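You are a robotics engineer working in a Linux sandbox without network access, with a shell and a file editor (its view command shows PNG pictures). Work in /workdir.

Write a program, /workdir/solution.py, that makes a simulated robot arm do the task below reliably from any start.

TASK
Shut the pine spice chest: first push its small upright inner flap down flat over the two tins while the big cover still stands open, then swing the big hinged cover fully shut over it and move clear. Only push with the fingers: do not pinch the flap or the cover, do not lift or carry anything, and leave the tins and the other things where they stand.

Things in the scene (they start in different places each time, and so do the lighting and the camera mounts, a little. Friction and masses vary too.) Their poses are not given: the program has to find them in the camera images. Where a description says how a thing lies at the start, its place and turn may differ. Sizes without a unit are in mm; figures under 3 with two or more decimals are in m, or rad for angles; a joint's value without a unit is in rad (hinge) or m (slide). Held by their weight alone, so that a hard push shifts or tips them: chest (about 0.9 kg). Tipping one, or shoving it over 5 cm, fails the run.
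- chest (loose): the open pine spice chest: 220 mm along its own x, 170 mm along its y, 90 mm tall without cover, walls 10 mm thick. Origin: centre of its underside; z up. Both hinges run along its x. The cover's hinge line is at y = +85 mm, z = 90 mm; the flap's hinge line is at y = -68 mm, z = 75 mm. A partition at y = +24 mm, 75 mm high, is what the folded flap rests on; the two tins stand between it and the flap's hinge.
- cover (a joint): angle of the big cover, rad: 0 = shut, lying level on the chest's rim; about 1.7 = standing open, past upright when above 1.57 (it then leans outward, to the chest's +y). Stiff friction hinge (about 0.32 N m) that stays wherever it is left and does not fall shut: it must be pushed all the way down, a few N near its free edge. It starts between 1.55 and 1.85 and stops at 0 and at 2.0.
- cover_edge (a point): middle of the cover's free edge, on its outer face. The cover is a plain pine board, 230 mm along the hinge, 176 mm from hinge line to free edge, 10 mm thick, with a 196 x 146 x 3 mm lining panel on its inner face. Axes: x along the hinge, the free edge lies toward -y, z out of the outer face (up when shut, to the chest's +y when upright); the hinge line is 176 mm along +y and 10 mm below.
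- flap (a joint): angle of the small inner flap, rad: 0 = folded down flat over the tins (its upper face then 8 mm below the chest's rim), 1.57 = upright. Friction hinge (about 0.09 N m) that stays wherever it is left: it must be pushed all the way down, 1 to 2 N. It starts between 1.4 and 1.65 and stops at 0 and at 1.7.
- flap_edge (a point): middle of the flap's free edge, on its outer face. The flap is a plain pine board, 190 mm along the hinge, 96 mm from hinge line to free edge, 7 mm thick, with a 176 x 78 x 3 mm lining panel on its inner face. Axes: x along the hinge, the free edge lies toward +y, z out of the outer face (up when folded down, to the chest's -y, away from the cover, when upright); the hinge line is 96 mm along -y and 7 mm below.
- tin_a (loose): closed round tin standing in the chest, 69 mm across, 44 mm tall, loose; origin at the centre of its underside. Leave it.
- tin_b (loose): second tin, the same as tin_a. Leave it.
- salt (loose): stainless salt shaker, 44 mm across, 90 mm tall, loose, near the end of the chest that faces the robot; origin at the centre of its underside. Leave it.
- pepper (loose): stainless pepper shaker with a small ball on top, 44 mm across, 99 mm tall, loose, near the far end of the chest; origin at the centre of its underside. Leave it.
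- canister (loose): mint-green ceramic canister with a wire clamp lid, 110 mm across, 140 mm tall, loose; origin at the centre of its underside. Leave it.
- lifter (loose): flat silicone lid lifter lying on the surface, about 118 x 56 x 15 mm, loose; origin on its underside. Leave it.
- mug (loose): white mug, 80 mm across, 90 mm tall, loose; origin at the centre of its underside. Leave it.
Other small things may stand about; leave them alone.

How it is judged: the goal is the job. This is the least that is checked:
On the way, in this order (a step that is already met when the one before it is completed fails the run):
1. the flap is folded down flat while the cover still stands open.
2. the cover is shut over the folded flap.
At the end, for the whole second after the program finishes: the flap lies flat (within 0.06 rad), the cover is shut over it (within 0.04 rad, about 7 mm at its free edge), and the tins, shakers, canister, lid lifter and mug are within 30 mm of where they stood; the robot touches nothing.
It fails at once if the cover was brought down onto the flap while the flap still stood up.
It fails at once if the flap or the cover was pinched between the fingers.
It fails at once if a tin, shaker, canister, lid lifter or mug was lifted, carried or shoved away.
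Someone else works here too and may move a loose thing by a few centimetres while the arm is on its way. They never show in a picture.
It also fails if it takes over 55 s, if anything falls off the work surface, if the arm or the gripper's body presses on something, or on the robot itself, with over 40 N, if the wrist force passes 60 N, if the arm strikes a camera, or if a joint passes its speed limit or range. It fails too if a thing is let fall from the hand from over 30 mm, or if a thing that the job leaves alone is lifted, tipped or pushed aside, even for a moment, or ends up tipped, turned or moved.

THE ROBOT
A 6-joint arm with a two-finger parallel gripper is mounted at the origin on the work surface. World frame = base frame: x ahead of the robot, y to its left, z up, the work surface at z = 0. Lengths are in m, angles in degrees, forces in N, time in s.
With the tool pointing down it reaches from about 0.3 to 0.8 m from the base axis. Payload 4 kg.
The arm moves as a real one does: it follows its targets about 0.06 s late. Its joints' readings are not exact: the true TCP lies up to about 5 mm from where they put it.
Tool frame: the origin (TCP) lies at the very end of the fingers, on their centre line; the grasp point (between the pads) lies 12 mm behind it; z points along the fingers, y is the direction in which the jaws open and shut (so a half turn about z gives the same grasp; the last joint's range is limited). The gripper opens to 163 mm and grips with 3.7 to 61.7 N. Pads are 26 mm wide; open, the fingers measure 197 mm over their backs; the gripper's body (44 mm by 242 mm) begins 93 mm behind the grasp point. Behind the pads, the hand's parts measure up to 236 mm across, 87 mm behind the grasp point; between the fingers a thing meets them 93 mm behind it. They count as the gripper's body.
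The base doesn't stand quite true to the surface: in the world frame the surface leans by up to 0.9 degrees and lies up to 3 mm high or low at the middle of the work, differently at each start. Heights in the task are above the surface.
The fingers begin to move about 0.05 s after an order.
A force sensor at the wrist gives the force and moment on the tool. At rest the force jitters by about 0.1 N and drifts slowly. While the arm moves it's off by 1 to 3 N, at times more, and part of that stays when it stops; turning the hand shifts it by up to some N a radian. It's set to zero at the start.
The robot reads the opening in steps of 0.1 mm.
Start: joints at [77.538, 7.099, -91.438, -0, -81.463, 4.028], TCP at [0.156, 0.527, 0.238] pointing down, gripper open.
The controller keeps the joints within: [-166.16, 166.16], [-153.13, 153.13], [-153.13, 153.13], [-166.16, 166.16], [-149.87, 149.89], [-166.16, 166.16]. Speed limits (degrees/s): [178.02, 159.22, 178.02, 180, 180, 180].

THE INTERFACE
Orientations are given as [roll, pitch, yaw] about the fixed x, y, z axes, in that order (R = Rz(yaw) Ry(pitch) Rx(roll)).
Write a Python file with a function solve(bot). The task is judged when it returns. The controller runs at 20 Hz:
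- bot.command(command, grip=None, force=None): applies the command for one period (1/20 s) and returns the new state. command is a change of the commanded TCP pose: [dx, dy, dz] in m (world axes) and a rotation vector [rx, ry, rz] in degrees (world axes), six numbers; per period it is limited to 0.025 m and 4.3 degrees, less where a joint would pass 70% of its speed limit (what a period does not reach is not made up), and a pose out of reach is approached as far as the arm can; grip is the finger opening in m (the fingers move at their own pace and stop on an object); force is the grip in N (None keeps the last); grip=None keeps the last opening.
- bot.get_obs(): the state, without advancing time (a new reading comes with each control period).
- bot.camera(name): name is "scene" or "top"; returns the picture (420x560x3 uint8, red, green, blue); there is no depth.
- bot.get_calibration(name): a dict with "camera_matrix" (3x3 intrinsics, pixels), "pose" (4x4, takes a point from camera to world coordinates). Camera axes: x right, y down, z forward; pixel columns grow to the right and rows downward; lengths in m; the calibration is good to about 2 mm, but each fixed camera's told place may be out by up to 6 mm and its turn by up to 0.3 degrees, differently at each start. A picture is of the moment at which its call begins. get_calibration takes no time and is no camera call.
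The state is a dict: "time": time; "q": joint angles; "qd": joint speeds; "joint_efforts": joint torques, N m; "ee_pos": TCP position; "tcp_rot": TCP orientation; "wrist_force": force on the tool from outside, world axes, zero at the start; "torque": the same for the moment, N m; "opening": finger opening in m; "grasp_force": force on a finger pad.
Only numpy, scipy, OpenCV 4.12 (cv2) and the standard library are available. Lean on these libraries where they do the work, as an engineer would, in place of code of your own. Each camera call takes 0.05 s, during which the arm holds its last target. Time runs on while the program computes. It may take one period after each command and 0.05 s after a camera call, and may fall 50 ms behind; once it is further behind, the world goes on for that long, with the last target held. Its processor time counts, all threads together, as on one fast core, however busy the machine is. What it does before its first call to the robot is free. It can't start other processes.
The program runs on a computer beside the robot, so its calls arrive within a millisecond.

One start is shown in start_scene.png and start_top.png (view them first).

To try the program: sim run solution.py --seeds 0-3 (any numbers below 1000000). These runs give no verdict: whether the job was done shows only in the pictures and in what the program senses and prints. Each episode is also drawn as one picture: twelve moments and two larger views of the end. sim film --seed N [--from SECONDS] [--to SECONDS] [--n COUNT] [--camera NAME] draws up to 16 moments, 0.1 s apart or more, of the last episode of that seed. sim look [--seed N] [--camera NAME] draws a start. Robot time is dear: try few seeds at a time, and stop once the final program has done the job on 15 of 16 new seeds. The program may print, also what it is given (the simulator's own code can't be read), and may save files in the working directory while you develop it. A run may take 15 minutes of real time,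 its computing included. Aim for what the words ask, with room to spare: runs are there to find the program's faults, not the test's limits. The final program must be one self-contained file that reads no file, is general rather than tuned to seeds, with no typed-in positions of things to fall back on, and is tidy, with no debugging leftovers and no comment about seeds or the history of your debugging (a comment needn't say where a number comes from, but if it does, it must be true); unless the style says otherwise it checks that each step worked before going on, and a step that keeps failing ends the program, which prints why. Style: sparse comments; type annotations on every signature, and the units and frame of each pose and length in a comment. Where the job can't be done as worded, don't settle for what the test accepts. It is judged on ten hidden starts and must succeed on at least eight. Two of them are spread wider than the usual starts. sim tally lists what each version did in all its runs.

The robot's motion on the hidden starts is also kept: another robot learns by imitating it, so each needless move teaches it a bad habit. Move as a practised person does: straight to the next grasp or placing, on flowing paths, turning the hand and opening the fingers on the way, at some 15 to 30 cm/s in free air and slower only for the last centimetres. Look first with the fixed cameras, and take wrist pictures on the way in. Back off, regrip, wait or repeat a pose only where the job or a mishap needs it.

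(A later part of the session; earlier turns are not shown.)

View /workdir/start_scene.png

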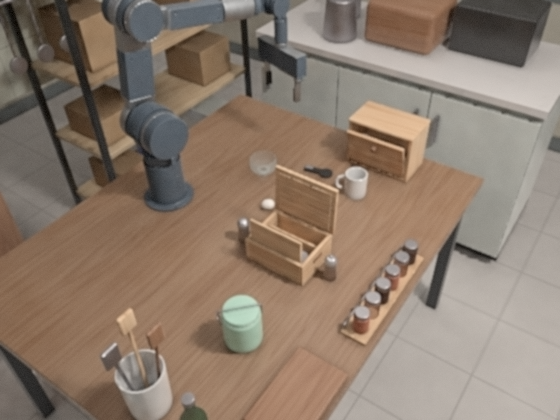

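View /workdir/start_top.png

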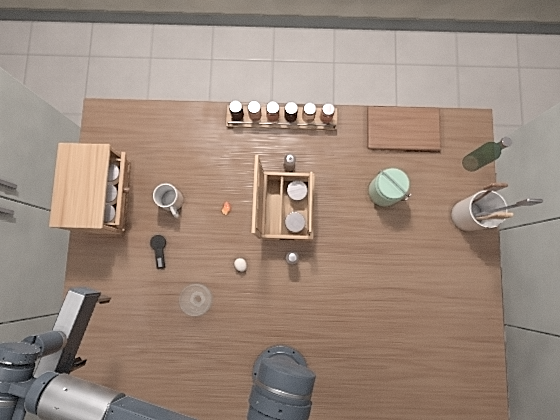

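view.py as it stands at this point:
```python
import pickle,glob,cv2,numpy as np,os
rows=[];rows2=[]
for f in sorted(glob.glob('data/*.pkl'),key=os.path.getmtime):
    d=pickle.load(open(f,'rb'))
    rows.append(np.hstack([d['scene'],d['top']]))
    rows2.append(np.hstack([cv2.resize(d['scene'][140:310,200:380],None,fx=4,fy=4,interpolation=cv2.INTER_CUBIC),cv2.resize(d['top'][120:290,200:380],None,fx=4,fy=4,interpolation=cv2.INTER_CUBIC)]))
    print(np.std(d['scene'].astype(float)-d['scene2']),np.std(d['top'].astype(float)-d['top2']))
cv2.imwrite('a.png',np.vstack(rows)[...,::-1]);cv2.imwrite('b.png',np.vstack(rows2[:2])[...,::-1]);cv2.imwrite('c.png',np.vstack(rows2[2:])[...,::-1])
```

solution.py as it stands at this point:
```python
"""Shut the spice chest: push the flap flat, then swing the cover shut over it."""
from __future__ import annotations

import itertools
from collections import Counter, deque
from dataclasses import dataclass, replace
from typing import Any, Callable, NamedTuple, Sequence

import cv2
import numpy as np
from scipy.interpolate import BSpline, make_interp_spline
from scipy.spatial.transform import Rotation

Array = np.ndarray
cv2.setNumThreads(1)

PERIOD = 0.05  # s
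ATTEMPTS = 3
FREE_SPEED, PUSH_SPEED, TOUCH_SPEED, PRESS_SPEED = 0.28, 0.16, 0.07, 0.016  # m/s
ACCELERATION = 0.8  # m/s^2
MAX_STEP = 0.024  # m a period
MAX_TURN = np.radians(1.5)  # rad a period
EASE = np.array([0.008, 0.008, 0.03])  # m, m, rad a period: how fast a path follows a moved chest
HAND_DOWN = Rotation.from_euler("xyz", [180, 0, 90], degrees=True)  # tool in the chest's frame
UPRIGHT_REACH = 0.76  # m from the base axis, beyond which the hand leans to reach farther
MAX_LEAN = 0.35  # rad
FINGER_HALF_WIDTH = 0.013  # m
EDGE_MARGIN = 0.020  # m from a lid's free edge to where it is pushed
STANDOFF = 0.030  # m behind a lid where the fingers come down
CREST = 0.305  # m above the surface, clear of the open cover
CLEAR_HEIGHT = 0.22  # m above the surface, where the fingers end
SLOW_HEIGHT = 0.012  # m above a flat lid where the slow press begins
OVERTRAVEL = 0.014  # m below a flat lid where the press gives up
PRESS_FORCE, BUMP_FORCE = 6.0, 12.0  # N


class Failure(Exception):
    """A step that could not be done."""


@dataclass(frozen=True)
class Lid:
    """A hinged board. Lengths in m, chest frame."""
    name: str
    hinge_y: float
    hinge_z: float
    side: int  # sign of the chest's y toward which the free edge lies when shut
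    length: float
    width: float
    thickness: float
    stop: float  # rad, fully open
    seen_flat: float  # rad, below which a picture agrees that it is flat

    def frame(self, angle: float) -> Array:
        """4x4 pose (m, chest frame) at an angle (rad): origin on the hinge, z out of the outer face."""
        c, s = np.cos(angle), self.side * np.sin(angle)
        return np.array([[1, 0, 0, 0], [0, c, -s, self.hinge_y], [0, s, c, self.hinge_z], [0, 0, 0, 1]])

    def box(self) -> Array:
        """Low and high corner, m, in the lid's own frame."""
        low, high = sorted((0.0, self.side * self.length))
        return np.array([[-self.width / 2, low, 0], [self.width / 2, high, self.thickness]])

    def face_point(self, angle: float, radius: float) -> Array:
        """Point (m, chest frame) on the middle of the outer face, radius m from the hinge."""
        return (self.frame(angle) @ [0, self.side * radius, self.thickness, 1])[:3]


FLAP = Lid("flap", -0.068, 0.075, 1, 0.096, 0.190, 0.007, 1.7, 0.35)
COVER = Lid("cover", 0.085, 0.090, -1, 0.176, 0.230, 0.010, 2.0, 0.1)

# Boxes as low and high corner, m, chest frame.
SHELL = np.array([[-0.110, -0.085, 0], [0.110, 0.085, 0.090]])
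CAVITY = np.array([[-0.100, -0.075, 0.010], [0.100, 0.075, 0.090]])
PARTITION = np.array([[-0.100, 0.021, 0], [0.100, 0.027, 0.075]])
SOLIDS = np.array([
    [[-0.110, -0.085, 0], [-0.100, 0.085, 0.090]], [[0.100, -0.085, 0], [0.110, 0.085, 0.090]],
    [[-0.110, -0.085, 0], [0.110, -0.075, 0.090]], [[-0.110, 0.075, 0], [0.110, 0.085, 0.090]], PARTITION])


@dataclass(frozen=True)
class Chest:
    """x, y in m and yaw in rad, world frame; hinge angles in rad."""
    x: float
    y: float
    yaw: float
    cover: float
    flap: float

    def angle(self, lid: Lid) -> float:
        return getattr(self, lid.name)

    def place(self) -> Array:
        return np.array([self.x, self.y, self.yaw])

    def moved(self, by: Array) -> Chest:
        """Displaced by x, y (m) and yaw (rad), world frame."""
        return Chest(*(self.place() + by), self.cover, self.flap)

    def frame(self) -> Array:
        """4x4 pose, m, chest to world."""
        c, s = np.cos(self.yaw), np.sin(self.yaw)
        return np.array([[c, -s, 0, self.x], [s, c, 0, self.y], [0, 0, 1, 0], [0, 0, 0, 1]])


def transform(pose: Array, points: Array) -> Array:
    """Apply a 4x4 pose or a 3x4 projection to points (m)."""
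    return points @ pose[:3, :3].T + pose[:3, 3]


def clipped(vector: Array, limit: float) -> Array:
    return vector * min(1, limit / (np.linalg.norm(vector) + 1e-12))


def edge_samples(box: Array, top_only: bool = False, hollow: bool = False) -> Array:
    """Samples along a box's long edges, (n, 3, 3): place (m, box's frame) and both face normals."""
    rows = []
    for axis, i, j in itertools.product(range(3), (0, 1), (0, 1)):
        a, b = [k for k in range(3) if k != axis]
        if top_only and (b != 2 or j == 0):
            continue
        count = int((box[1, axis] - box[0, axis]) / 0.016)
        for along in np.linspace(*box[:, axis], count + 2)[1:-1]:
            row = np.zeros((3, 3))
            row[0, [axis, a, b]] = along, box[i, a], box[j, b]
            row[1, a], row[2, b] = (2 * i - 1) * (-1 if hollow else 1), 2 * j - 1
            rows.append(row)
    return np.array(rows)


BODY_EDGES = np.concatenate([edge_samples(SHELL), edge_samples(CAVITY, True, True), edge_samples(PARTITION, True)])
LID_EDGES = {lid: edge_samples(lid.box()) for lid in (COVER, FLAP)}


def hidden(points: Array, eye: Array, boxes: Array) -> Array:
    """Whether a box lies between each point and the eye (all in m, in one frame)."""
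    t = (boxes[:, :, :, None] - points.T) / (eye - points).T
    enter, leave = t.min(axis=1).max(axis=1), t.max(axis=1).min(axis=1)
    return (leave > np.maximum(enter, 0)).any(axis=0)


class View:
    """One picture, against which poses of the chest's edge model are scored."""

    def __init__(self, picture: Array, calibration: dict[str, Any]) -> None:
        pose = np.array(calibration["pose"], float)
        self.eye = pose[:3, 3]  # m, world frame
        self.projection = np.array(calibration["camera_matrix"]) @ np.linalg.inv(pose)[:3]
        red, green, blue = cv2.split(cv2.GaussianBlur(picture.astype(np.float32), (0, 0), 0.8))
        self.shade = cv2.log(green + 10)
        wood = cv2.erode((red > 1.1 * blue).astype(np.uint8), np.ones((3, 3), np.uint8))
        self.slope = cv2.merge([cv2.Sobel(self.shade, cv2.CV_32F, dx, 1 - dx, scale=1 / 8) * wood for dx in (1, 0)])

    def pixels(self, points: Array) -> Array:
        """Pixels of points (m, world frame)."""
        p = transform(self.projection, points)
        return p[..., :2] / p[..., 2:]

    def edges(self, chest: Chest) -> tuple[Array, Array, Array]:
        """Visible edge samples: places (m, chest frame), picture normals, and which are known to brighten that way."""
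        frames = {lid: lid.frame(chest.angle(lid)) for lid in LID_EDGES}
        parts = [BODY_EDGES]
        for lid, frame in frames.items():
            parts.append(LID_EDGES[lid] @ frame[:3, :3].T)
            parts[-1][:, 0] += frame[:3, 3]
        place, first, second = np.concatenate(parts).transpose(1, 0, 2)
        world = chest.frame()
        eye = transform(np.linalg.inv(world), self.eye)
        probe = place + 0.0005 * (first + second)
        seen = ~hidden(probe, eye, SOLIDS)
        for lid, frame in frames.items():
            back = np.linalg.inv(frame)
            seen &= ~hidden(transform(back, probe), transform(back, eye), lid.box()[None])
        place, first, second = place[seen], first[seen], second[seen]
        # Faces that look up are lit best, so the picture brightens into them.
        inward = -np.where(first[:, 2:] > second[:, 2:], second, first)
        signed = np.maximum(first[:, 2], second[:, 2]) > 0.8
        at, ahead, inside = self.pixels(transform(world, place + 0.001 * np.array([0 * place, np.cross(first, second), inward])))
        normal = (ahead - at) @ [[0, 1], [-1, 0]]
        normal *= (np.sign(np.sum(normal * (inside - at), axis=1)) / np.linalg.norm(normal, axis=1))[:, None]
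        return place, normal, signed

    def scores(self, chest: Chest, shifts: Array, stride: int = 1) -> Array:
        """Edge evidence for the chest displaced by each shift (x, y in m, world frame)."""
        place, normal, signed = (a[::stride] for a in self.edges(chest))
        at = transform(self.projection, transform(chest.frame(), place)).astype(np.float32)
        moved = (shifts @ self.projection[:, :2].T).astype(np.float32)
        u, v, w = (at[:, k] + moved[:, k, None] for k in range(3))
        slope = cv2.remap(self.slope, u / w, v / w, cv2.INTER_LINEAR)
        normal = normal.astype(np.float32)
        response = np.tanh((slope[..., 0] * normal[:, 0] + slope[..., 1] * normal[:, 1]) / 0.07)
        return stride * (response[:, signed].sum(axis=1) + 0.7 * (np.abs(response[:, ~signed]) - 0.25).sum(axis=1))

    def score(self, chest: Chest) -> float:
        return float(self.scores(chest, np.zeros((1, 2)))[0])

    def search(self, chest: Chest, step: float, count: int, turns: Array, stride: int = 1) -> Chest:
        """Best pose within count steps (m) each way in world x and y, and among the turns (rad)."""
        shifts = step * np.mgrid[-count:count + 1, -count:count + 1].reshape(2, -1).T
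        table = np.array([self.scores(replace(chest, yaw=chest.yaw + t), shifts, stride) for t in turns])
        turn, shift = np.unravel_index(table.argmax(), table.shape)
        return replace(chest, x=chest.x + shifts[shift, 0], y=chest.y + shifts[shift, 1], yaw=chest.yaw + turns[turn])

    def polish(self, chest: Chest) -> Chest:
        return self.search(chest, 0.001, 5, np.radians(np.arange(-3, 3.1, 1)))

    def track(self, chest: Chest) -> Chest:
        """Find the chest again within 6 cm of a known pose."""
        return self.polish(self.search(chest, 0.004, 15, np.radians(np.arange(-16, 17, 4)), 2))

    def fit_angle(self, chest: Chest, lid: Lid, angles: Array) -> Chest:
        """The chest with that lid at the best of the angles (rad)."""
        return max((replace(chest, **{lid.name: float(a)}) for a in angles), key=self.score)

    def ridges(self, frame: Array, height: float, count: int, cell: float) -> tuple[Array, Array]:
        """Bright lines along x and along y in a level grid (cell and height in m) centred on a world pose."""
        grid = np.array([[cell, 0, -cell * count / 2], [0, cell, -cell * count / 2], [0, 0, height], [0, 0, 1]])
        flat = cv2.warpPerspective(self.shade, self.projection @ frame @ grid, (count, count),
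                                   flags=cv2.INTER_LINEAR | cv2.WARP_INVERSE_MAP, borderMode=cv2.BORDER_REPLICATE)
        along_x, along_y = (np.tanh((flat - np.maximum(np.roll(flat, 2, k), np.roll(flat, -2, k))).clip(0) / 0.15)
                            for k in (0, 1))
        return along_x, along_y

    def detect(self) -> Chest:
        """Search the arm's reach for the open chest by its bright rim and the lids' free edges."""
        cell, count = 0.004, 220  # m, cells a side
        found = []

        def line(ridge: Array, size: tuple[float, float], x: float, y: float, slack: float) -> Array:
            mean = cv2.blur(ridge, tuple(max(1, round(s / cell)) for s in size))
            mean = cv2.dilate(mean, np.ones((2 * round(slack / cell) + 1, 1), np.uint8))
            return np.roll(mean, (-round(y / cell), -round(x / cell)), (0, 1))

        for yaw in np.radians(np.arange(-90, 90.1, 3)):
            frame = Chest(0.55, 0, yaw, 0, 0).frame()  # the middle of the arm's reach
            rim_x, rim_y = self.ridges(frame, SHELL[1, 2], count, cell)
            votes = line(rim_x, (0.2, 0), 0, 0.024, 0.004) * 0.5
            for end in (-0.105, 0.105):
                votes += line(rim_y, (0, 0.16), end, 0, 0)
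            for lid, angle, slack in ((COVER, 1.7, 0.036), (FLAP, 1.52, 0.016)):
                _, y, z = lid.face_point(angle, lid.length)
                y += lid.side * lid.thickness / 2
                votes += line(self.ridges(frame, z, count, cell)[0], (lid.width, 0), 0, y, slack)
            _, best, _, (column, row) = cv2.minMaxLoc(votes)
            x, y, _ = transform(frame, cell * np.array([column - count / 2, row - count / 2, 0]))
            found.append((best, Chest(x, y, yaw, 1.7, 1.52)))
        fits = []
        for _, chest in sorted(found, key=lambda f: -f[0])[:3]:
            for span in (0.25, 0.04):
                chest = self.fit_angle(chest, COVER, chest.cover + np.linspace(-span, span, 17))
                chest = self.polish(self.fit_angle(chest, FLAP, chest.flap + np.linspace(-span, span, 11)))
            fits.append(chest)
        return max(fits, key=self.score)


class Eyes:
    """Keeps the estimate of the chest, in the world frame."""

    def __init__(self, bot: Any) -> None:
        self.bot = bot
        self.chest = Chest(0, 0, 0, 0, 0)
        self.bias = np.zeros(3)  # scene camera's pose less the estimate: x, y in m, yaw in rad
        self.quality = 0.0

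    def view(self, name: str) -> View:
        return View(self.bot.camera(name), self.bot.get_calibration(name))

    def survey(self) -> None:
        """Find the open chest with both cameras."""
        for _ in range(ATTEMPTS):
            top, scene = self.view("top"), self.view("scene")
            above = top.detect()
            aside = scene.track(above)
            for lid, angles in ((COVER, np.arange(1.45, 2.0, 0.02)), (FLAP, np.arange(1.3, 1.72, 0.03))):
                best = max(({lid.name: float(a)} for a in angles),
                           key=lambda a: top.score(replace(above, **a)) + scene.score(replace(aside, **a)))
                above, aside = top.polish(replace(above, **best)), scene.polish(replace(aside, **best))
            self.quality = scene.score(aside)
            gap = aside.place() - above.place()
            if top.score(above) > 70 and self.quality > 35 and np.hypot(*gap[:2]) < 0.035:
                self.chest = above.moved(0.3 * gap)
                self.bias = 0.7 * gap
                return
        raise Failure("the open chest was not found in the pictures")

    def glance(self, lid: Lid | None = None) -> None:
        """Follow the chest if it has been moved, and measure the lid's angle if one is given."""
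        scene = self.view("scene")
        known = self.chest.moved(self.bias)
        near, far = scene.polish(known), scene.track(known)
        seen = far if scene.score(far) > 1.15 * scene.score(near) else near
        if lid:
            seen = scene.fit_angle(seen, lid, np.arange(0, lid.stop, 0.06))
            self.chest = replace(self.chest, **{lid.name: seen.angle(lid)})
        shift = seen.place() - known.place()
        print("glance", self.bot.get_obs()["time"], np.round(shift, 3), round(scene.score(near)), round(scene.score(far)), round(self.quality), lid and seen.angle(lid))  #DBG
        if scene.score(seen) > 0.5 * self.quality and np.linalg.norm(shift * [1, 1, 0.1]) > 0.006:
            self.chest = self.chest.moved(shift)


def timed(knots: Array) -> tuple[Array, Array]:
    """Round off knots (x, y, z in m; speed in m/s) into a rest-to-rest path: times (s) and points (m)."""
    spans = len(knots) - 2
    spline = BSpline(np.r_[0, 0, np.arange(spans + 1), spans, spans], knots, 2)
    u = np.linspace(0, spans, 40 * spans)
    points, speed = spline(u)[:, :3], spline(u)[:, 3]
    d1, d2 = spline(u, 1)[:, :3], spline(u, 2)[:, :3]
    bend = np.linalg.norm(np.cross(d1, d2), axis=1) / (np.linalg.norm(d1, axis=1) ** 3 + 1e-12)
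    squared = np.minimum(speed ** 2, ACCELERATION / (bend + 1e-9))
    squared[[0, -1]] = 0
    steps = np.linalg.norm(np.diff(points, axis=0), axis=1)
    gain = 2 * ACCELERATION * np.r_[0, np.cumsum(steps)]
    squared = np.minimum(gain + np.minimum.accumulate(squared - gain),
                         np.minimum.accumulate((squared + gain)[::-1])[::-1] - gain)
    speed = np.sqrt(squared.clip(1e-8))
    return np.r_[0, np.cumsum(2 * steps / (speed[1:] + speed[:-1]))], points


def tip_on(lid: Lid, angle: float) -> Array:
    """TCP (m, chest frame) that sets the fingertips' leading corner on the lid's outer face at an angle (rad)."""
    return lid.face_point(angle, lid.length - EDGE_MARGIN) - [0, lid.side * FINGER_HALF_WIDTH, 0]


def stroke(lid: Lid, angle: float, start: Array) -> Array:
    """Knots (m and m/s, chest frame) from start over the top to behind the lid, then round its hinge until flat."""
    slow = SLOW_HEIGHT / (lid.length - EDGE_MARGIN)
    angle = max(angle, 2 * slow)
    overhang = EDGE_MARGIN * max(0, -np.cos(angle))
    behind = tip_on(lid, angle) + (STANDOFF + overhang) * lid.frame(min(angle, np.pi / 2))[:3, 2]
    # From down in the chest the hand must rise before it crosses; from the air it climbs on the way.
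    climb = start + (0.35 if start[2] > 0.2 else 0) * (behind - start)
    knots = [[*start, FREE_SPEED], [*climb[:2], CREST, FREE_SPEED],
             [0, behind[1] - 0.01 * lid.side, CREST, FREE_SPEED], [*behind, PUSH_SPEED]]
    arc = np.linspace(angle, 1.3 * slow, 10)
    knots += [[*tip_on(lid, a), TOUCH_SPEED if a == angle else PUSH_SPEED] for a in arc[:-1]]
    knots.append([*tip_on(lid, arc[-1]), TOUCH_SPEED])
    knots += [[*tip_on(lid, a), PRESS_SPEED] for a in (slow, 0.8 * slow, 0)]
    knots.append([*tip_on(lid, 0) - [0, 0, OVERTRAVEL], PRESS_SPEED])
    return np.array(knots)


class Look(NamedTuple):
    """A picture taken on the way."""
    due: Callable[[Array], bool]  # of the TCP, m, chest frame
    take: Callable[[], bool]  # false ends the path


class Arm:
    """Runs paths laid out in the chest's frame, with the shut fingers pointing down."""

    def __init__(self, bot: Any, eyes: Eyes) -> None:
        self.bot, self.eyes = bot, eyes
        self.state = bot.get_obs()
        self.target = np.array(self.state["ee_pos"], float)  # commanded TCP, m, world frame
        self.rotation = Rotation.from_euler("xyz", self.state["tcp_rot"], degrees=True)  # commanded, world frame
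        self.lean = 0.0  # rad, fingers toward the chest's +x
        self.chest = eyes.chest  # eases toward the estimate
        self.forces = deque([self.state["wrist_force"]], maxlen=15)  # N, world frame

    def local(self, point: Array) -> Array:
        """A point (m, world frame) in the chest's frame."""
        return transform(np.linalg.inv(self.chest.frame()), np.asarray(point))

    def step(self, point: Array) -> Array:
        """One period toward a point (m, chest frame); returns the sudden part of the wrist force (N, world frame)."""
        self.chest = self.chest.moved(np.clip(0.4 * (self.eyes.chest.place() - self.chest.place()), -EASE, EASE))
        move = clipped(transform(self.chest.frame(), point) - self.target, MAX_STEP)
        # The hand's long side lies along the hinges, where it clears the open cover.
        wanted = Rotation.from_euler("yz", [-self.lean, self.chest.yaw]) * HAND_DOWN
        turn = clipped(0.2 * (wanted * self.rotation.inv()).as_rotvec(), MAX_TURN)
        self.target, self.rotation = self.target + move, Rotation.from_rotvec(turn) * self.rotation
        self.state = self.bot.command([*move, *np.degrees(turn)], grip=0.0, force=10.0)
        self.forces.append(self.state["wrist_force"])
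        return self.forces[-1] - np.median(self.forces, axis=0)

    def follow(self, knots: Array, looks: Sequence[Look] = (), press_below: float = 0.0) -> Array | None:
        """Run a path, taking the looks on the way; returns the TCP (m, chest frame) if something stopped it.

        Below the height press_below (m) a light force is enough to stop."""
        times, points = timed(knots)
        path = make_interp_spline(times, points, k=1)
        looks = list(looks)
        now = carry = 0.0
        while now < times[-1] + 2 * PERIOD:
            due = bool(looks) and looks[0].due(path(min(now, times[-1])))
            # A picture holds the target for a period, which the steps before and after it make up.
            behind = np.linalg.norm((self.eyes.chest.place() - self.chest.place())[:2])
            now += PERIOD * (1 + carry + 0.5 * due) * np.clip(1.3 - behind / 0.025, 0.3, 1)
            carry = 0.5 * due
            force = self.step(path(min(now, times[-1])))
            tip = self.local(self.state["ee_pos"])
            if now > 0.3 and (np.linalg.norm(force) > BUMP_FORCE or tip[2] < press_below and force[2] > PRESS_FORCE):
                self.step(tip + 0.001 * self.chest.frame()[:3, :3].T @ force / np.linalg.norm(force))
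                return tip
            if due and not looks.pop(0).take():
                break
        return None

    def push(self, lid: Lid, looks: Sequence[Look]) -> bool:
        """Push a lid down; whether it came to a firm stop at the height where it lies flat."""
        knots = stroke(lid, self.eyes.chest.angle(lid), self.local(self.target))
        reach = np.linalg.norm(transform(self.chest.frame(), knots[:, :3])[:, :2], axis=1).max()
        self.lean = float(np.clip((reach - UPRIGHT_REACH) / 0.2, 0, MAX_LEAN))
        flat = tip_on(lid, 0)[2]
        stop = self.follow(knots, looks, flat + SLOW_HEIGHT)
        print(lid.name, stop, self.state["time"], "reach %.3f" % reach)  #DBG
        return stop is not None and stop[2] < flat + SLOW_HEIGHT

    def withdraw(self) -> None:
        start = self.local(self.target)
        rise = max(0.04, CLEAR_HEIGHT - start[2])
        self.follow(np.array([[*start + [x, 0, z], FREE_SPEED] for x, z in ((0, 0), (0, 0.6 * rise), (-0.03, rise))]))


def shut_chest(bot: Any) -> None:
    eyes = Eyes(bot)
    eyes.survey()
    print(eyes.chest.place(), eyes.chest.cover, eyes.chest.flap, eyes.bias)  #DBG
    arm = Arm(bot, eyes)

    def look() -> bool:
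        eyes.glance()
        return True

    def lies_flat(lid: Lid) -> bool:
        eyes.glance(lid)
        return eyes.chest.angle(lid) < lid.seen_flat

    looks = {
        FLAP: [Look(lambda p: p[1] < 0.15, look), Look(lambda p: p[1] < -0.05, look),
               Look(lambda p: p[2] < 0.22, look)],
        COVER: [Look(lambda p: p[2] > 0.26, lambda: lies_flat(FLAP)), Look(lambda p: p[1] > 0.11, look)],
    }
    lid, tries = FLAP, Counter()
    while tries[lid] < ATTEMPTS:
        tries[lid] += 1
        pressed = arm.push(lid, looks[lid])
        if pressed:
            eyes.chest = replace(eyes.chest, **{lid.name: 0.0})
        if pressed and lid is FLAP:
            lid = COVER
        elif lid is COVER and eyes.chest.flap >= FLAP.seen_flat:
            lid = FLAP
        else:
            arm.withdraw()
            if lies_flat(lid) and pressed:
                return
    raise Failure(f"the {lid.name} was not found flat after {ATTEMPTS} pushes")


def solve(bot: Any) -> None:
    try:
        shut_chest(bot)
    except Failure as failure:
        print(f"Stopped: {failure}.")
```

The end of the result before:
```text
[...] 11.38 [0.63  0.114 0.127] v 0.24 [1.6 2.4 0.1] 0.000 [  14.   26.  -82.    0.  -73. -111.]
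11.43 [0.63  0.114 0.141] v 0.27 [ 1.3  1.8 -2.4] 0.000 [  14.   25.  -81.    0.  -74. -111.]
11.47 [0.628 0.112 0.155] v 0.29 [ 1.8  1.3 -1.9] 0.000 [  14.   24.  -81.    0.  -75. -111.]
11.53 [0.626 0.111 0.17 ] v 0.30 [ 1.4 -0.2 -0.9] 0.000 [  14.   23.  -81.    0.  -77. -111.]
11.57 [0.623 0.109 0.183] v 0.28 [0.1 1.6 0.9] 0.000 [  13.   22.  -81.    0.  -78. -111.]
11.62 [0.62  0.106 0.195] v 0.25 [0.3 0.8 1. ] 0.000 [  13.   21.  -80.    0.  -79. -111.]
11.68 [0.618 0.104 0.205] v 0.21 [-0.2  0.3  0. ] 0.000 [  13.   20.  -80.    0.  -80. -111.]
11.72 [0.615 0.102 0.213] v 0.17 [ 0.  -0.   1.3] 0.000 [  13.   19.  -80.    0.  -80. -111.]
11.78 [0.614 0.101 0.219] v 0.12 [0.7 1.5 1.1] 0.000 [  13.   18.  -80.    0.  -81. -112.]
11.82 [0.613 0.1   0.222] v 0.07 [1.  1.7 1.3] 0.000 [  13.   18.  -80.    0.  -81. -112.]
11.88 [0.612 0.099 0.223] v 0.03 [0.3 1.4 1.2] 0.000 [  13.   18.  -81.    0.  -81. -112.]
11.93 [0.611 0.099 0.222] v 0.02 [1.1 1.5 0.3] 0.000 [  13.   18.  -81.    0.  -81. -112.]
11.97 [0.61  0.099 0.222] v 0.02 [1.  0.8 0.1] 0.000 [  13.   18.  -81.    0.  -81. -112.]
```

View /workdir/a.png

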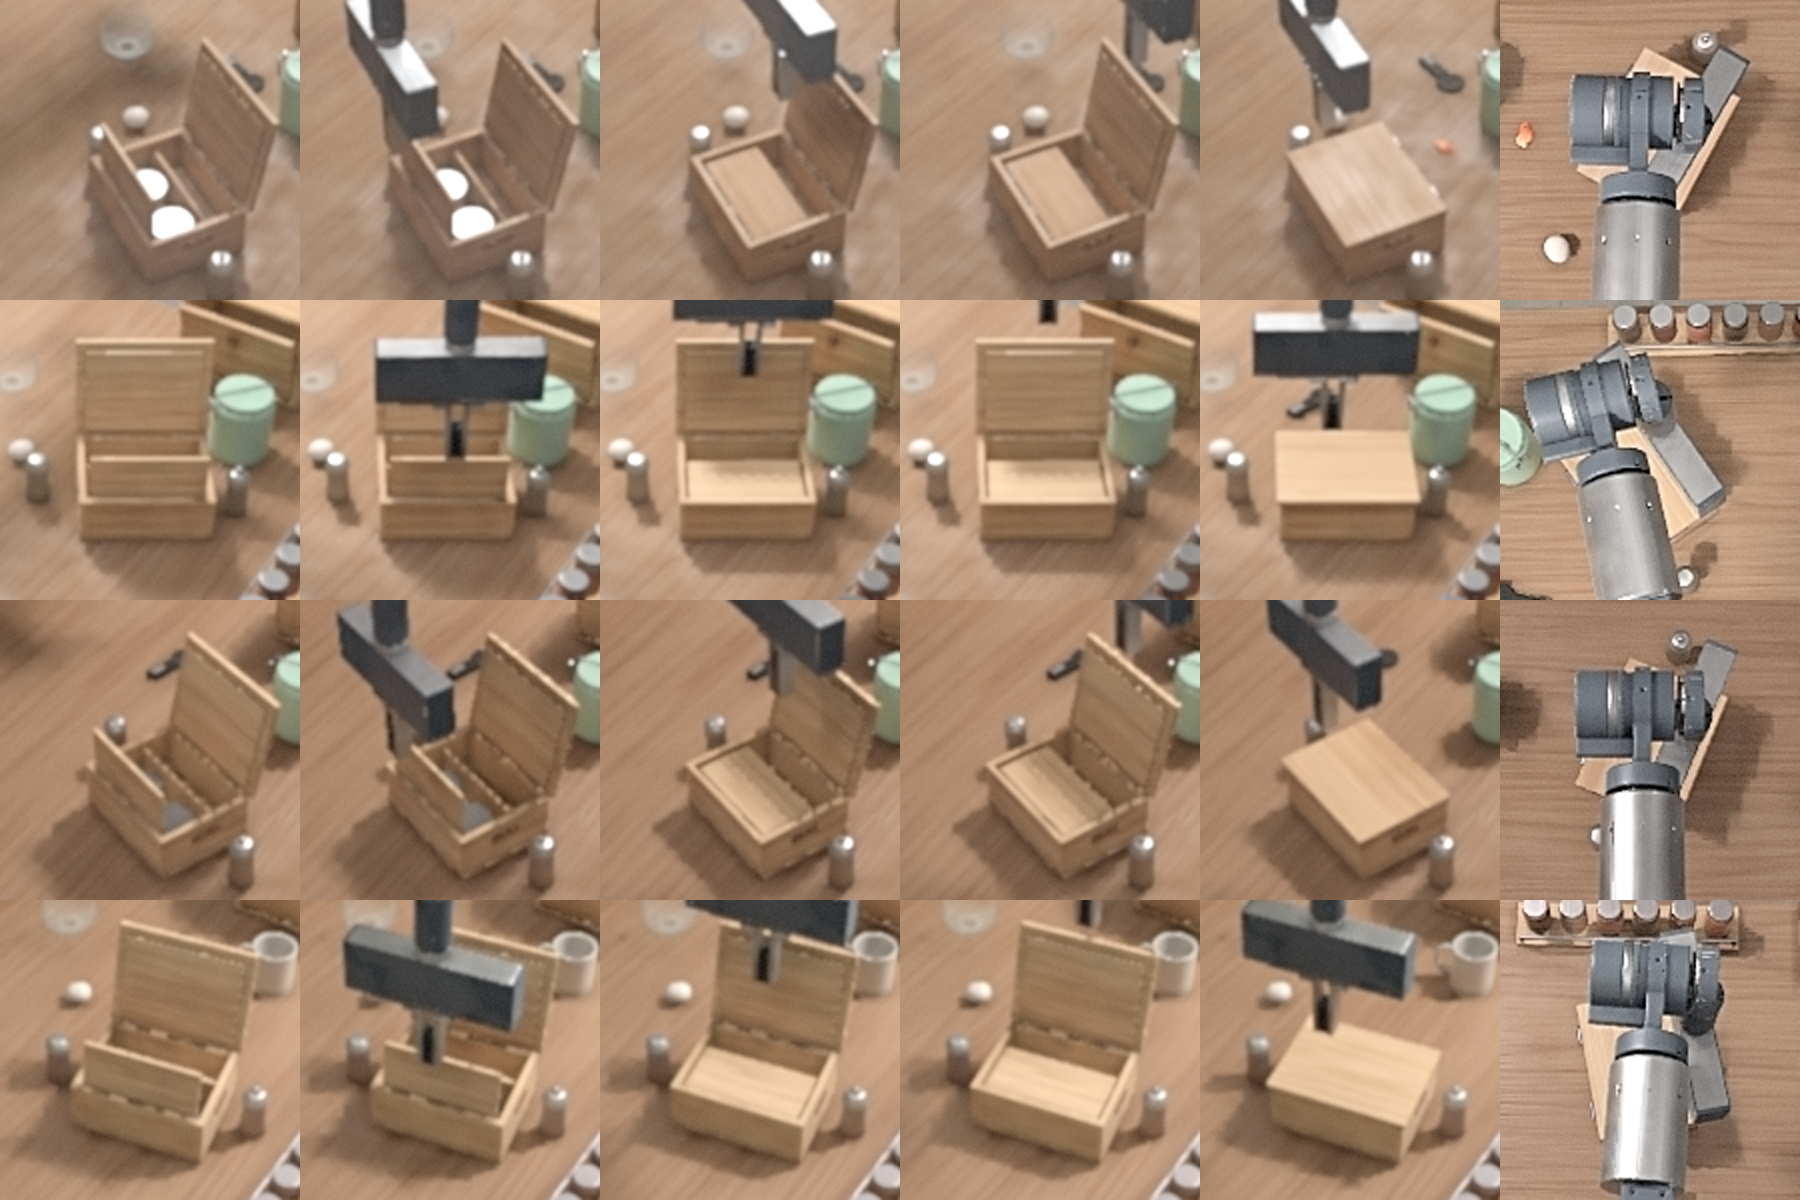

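```bash
cd /workdir; python3 - <<'E'
s=open('solution.py').read()
s=s.replace('''        near, far = scene.polish(known), scene.track(known)
        seen = far if scene.score(far) > 1.15 * scene.score(near) else near
''','''        seen = scene.polish(known)
        if scene.score(seen) < 0.85 * self.quality:
            elsewhere = scene.track(known)
            if scene.score(elsewhere) > 1.15 * scene.score(seen):
                seen = elsewhere
''').replace("round(scene.score(near)), round(scene.score(far))","round(scene.score(seen))").replace("lid.stop, 0.06","lid.stop, 0.08")
s=s.replace("OVERTRAVEL = 0.014  # m below a flat lid where the press gives up","HEIGHT_SLACK = 0.017  # m, how far from its expected height a flat lid may be met").replace("OVERTRAVEL","HEIGHT_SLACK").replace("stop[2] < flat + SLOW_HEIGHT","stop[2] < flat + HEIGHT_SLACK")
s=s.replace("2.0, 0.1)","2.0, 0.12)")
open('solution.py','w').write(s)
E
cat > t2.py <<'E'
import pickle,glob,re,numpy as np
src=open('solution.py').read().replace("            _, best, _,","            self.V.append((frame,votes))\n            _, best, _,").replace("        found = []","        found = []; self.V=[]")
import sys,types; m=types.ModuleType('m'); sys.modules['m']=m; exec(src,m.__dict__)
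for fn in sorted(glob.glob('data/*.pkl')):
    d=pickle.load(open(fn,'rb')); v=m.View(d['top'],d['top_cal']); c=v.detect()
    g=np.dstack([*np.meshgrid(np.arange(220)-110,np.arange(220)-110),np.zeros((220,220))])*.004
    o=max(V[np.linalg.norm(m.transform(f,g)[...,:2]-[c.x,c.y],axis=2)>.04].max() for f,V in v.V)
    # scene tracking from displaced guesses
    s=m.View(d['scene'],d['scene_cal']); a=s.track(c); rng=np.random.default_rng(0); bad=0; near=0
    for i in range(20):
        t=rng.uniform(0,6.3); k=a.moved(np.r_[rng.uniform(.02,.055)*np.array([np.cos(t),np.sin(t)]),rng.uniform(-.2,.2)])
        bad+=np.linalg.norm((s.track(k).place()-a.place())[:2])>.006; near=max(near,s.score(s.polish(k))/s.score(a))
    print('%.2f other %.2f  mistracks %d  stale ratio %.2f'%(max(V.max() for f,V in v.V),o,bad,near))
E
OMP_NUM_THREADS=1 python3 t2.py
# provoked cases
cat solution.py > x1.py; cat >> x1.py <<'E'
_s=Eyes.survey; _g=Eyes.glance; _n=[0]
def _sv(self):
    _s(self); R=self.chest.frame()[:2,:2]; self.chest=self.chest.moved(np.r_[R@[0.015,0.04],0.1])
def _gl(self,lid=None):
    _n[0]+=1
    if _n[0]>2: _g(self,lid)
    else: self.view("scene")
Eyes.survey=_sv; Eyes.glance=_gl
E
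cat wrap.txt >> x1.py
(cat solution.py; echo "UPRIGHT_REACH=0.4"; cat wrap.txt) > x2.py
cat solution.py > x3.py; cat >> x3.py <<'E'
_st=stroke; _c=Counter()
def stroke(lid,angle,start):
    k=_st(lid,angle,start); _c[lid]+=1
    return k[:9] if _c[lid]==1 else k
E
cat wrap.txt >> x3.py
sim run x1.py --seeds 4; sim run x2.py --seeds 13; sim run x3.py --seeds 6
```

```text
3.81 other 2.76  mistracks 0  stale ratio 0.36
3.50 other 2.62  mistracks 0  stale ratio 0.71
3.20 other 2.07  mistracks 0  stale ratio 0.52
3.40 other 1.95  mistracks 0  stale ratio 0.43
3.58 other 2.20  mistracks 0  stale ratio 0.37
3.85 other 2.19  mistracks 0  stale ratio 0.48
3.55 other 2.89  mistracks 0  stale ratio 0.51
3.29 other 2.13  mistracks 0  stale ratio 0.59
3.40 other 2.43  mistracks 0  stale ratio 0.61
3.37 other 1.91  mistracks 0  stale ratio 0.31
3.75 other 2.20  mistracks 0  stale ratio 0.51
3.93 other 2.30  mistracks 0  stale ratio 0.46
3.61 other 2.18  mistracks 0  stale ratio 0.41
2.86 other 2.01  mistracks 0  stale ratio 0.36
seed 4: ran (12.68 s, 0.33 s of it while the program computed)
  peaks (forces smoothed over 0.04 s; joint_speed as a share of its limit): {'wrist_N': 18.5, 'joint_speed': 0.27}
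  printed:
    [ 0.54928581  0.08124556 -0.16179939] 1.7300000000000002 1.4500000000000002 [-0.0049  0.0056  0.    ]
    glance 3.4333 [-0.025 -0.035 -0.087] 74 102 None
    flap [ 0.00011916 -0.00473103  0.08341135] 5.5833 reach 0.554
    glance 6.5333 [0.001 0.001 0.   ] 62 102 0.0
    glance 6.9333 [ 0.     0.001 -0.017] 77 102 None
    cover [ 9.79702686e-05 -5.72229935e-02  1.01652900e-01] 10.3333 reach 0.608
    glance 11.2833 [ 0.002  0.001 -0.017] 62 102 0.08
    logs/8bdd3c.pkl
seed 4 drawn, picture: /workdir/pics/film_21_4.png
1 run
seed 13: ran (12.74 s, 0.34 s of it while the program computed)
  peaks (forces smoothed over 0.04 s; joint_speed as a share of its limit): {'wrist_N': 16.2, 'joint_speed': 0.25}
  printed:
    [ 0.64825375  0.04794962 -0.37175513] 1.7300000000000002 1.5100000000000002 [-0.0028    -0.0028    -0.0122173]
    glance 1.5917 [0. 0. 0.] 102 102 None
    glance 2.9417 [0. 0. 0.] 104 102 None
    glance 3.6417 [-0.001  0.     0.   ] 94 102 None
    flap [ 0.00040512 -0.00522121  0.08403893] 5.6917 reach 0.648
    glance 6.6417 [0.    0.001 0.   ] 93 102 0.0
    glance 7.0417 [0.    0.001 0.   ] 92 102 None
    cover [ 0.00031333 -0.05749121  0.10206094] 10.3917 reach 0.743
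    glance 11.3417 [0.    0.003 0.017] 63 102 0.0
    logs/9b9db4.pkl
seed 13 drawn, picture: /workdir/pics/film_22_13.png
1 run
seed 6: ran (17.62 s, 0.33 s of it while the program computed)
  peaks (forces smoothed over 0.04 s; joint_speed as a share of its limit): {'wrist_N': 22.68, 'joint_speed': 0.29}
  printed:
    [ 0.5233027   0.06508156 -0.06981317] 1.8100000000000003 1.5100000000000002 [-0.0007  0.0035  0.    ]
    glance 2.025 [-0.001  0.     0.   ] 87 99 None
    glance 2.875 [0.001 0.    0.   ] 94 99 None
    glance 3.425 [ 0.     0.    -0.017] 86 99 None
    flap None 4.475 reach 0.549
    glance 5.325 [-0.001  0.    -0.017] 79 99 0.64
    glance 5.425 [-0.002  0.     0.   ] 80 99 None
    flap [ 0.00019885 -0.00476294  0.08290982] 8.325 reach 0.526
    glance 9.275 [-0.001  0.    -0.017] 82 99 0.0
    glance 9.675 [-0.001  0.    -0.017] 78 99 None
    cover None 11.525 reach 0.594
    glance 12.225 [-0.002  0.004 -0.017] 65 99 1.04
    glance 12.325 [-0.002  0.    -0.017] 69 99 0.0
    cover [ 0.00023142 -0.05743795  0.10098041] 15.275 reach 0.543
    glance 16.225 [-0.002 -0.004 -0.017] 56 99 0.0
    logs/f1cac8.pkl
seed 6 drawn, picture: /workdir/pics/film_23_6.png
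1 run
```

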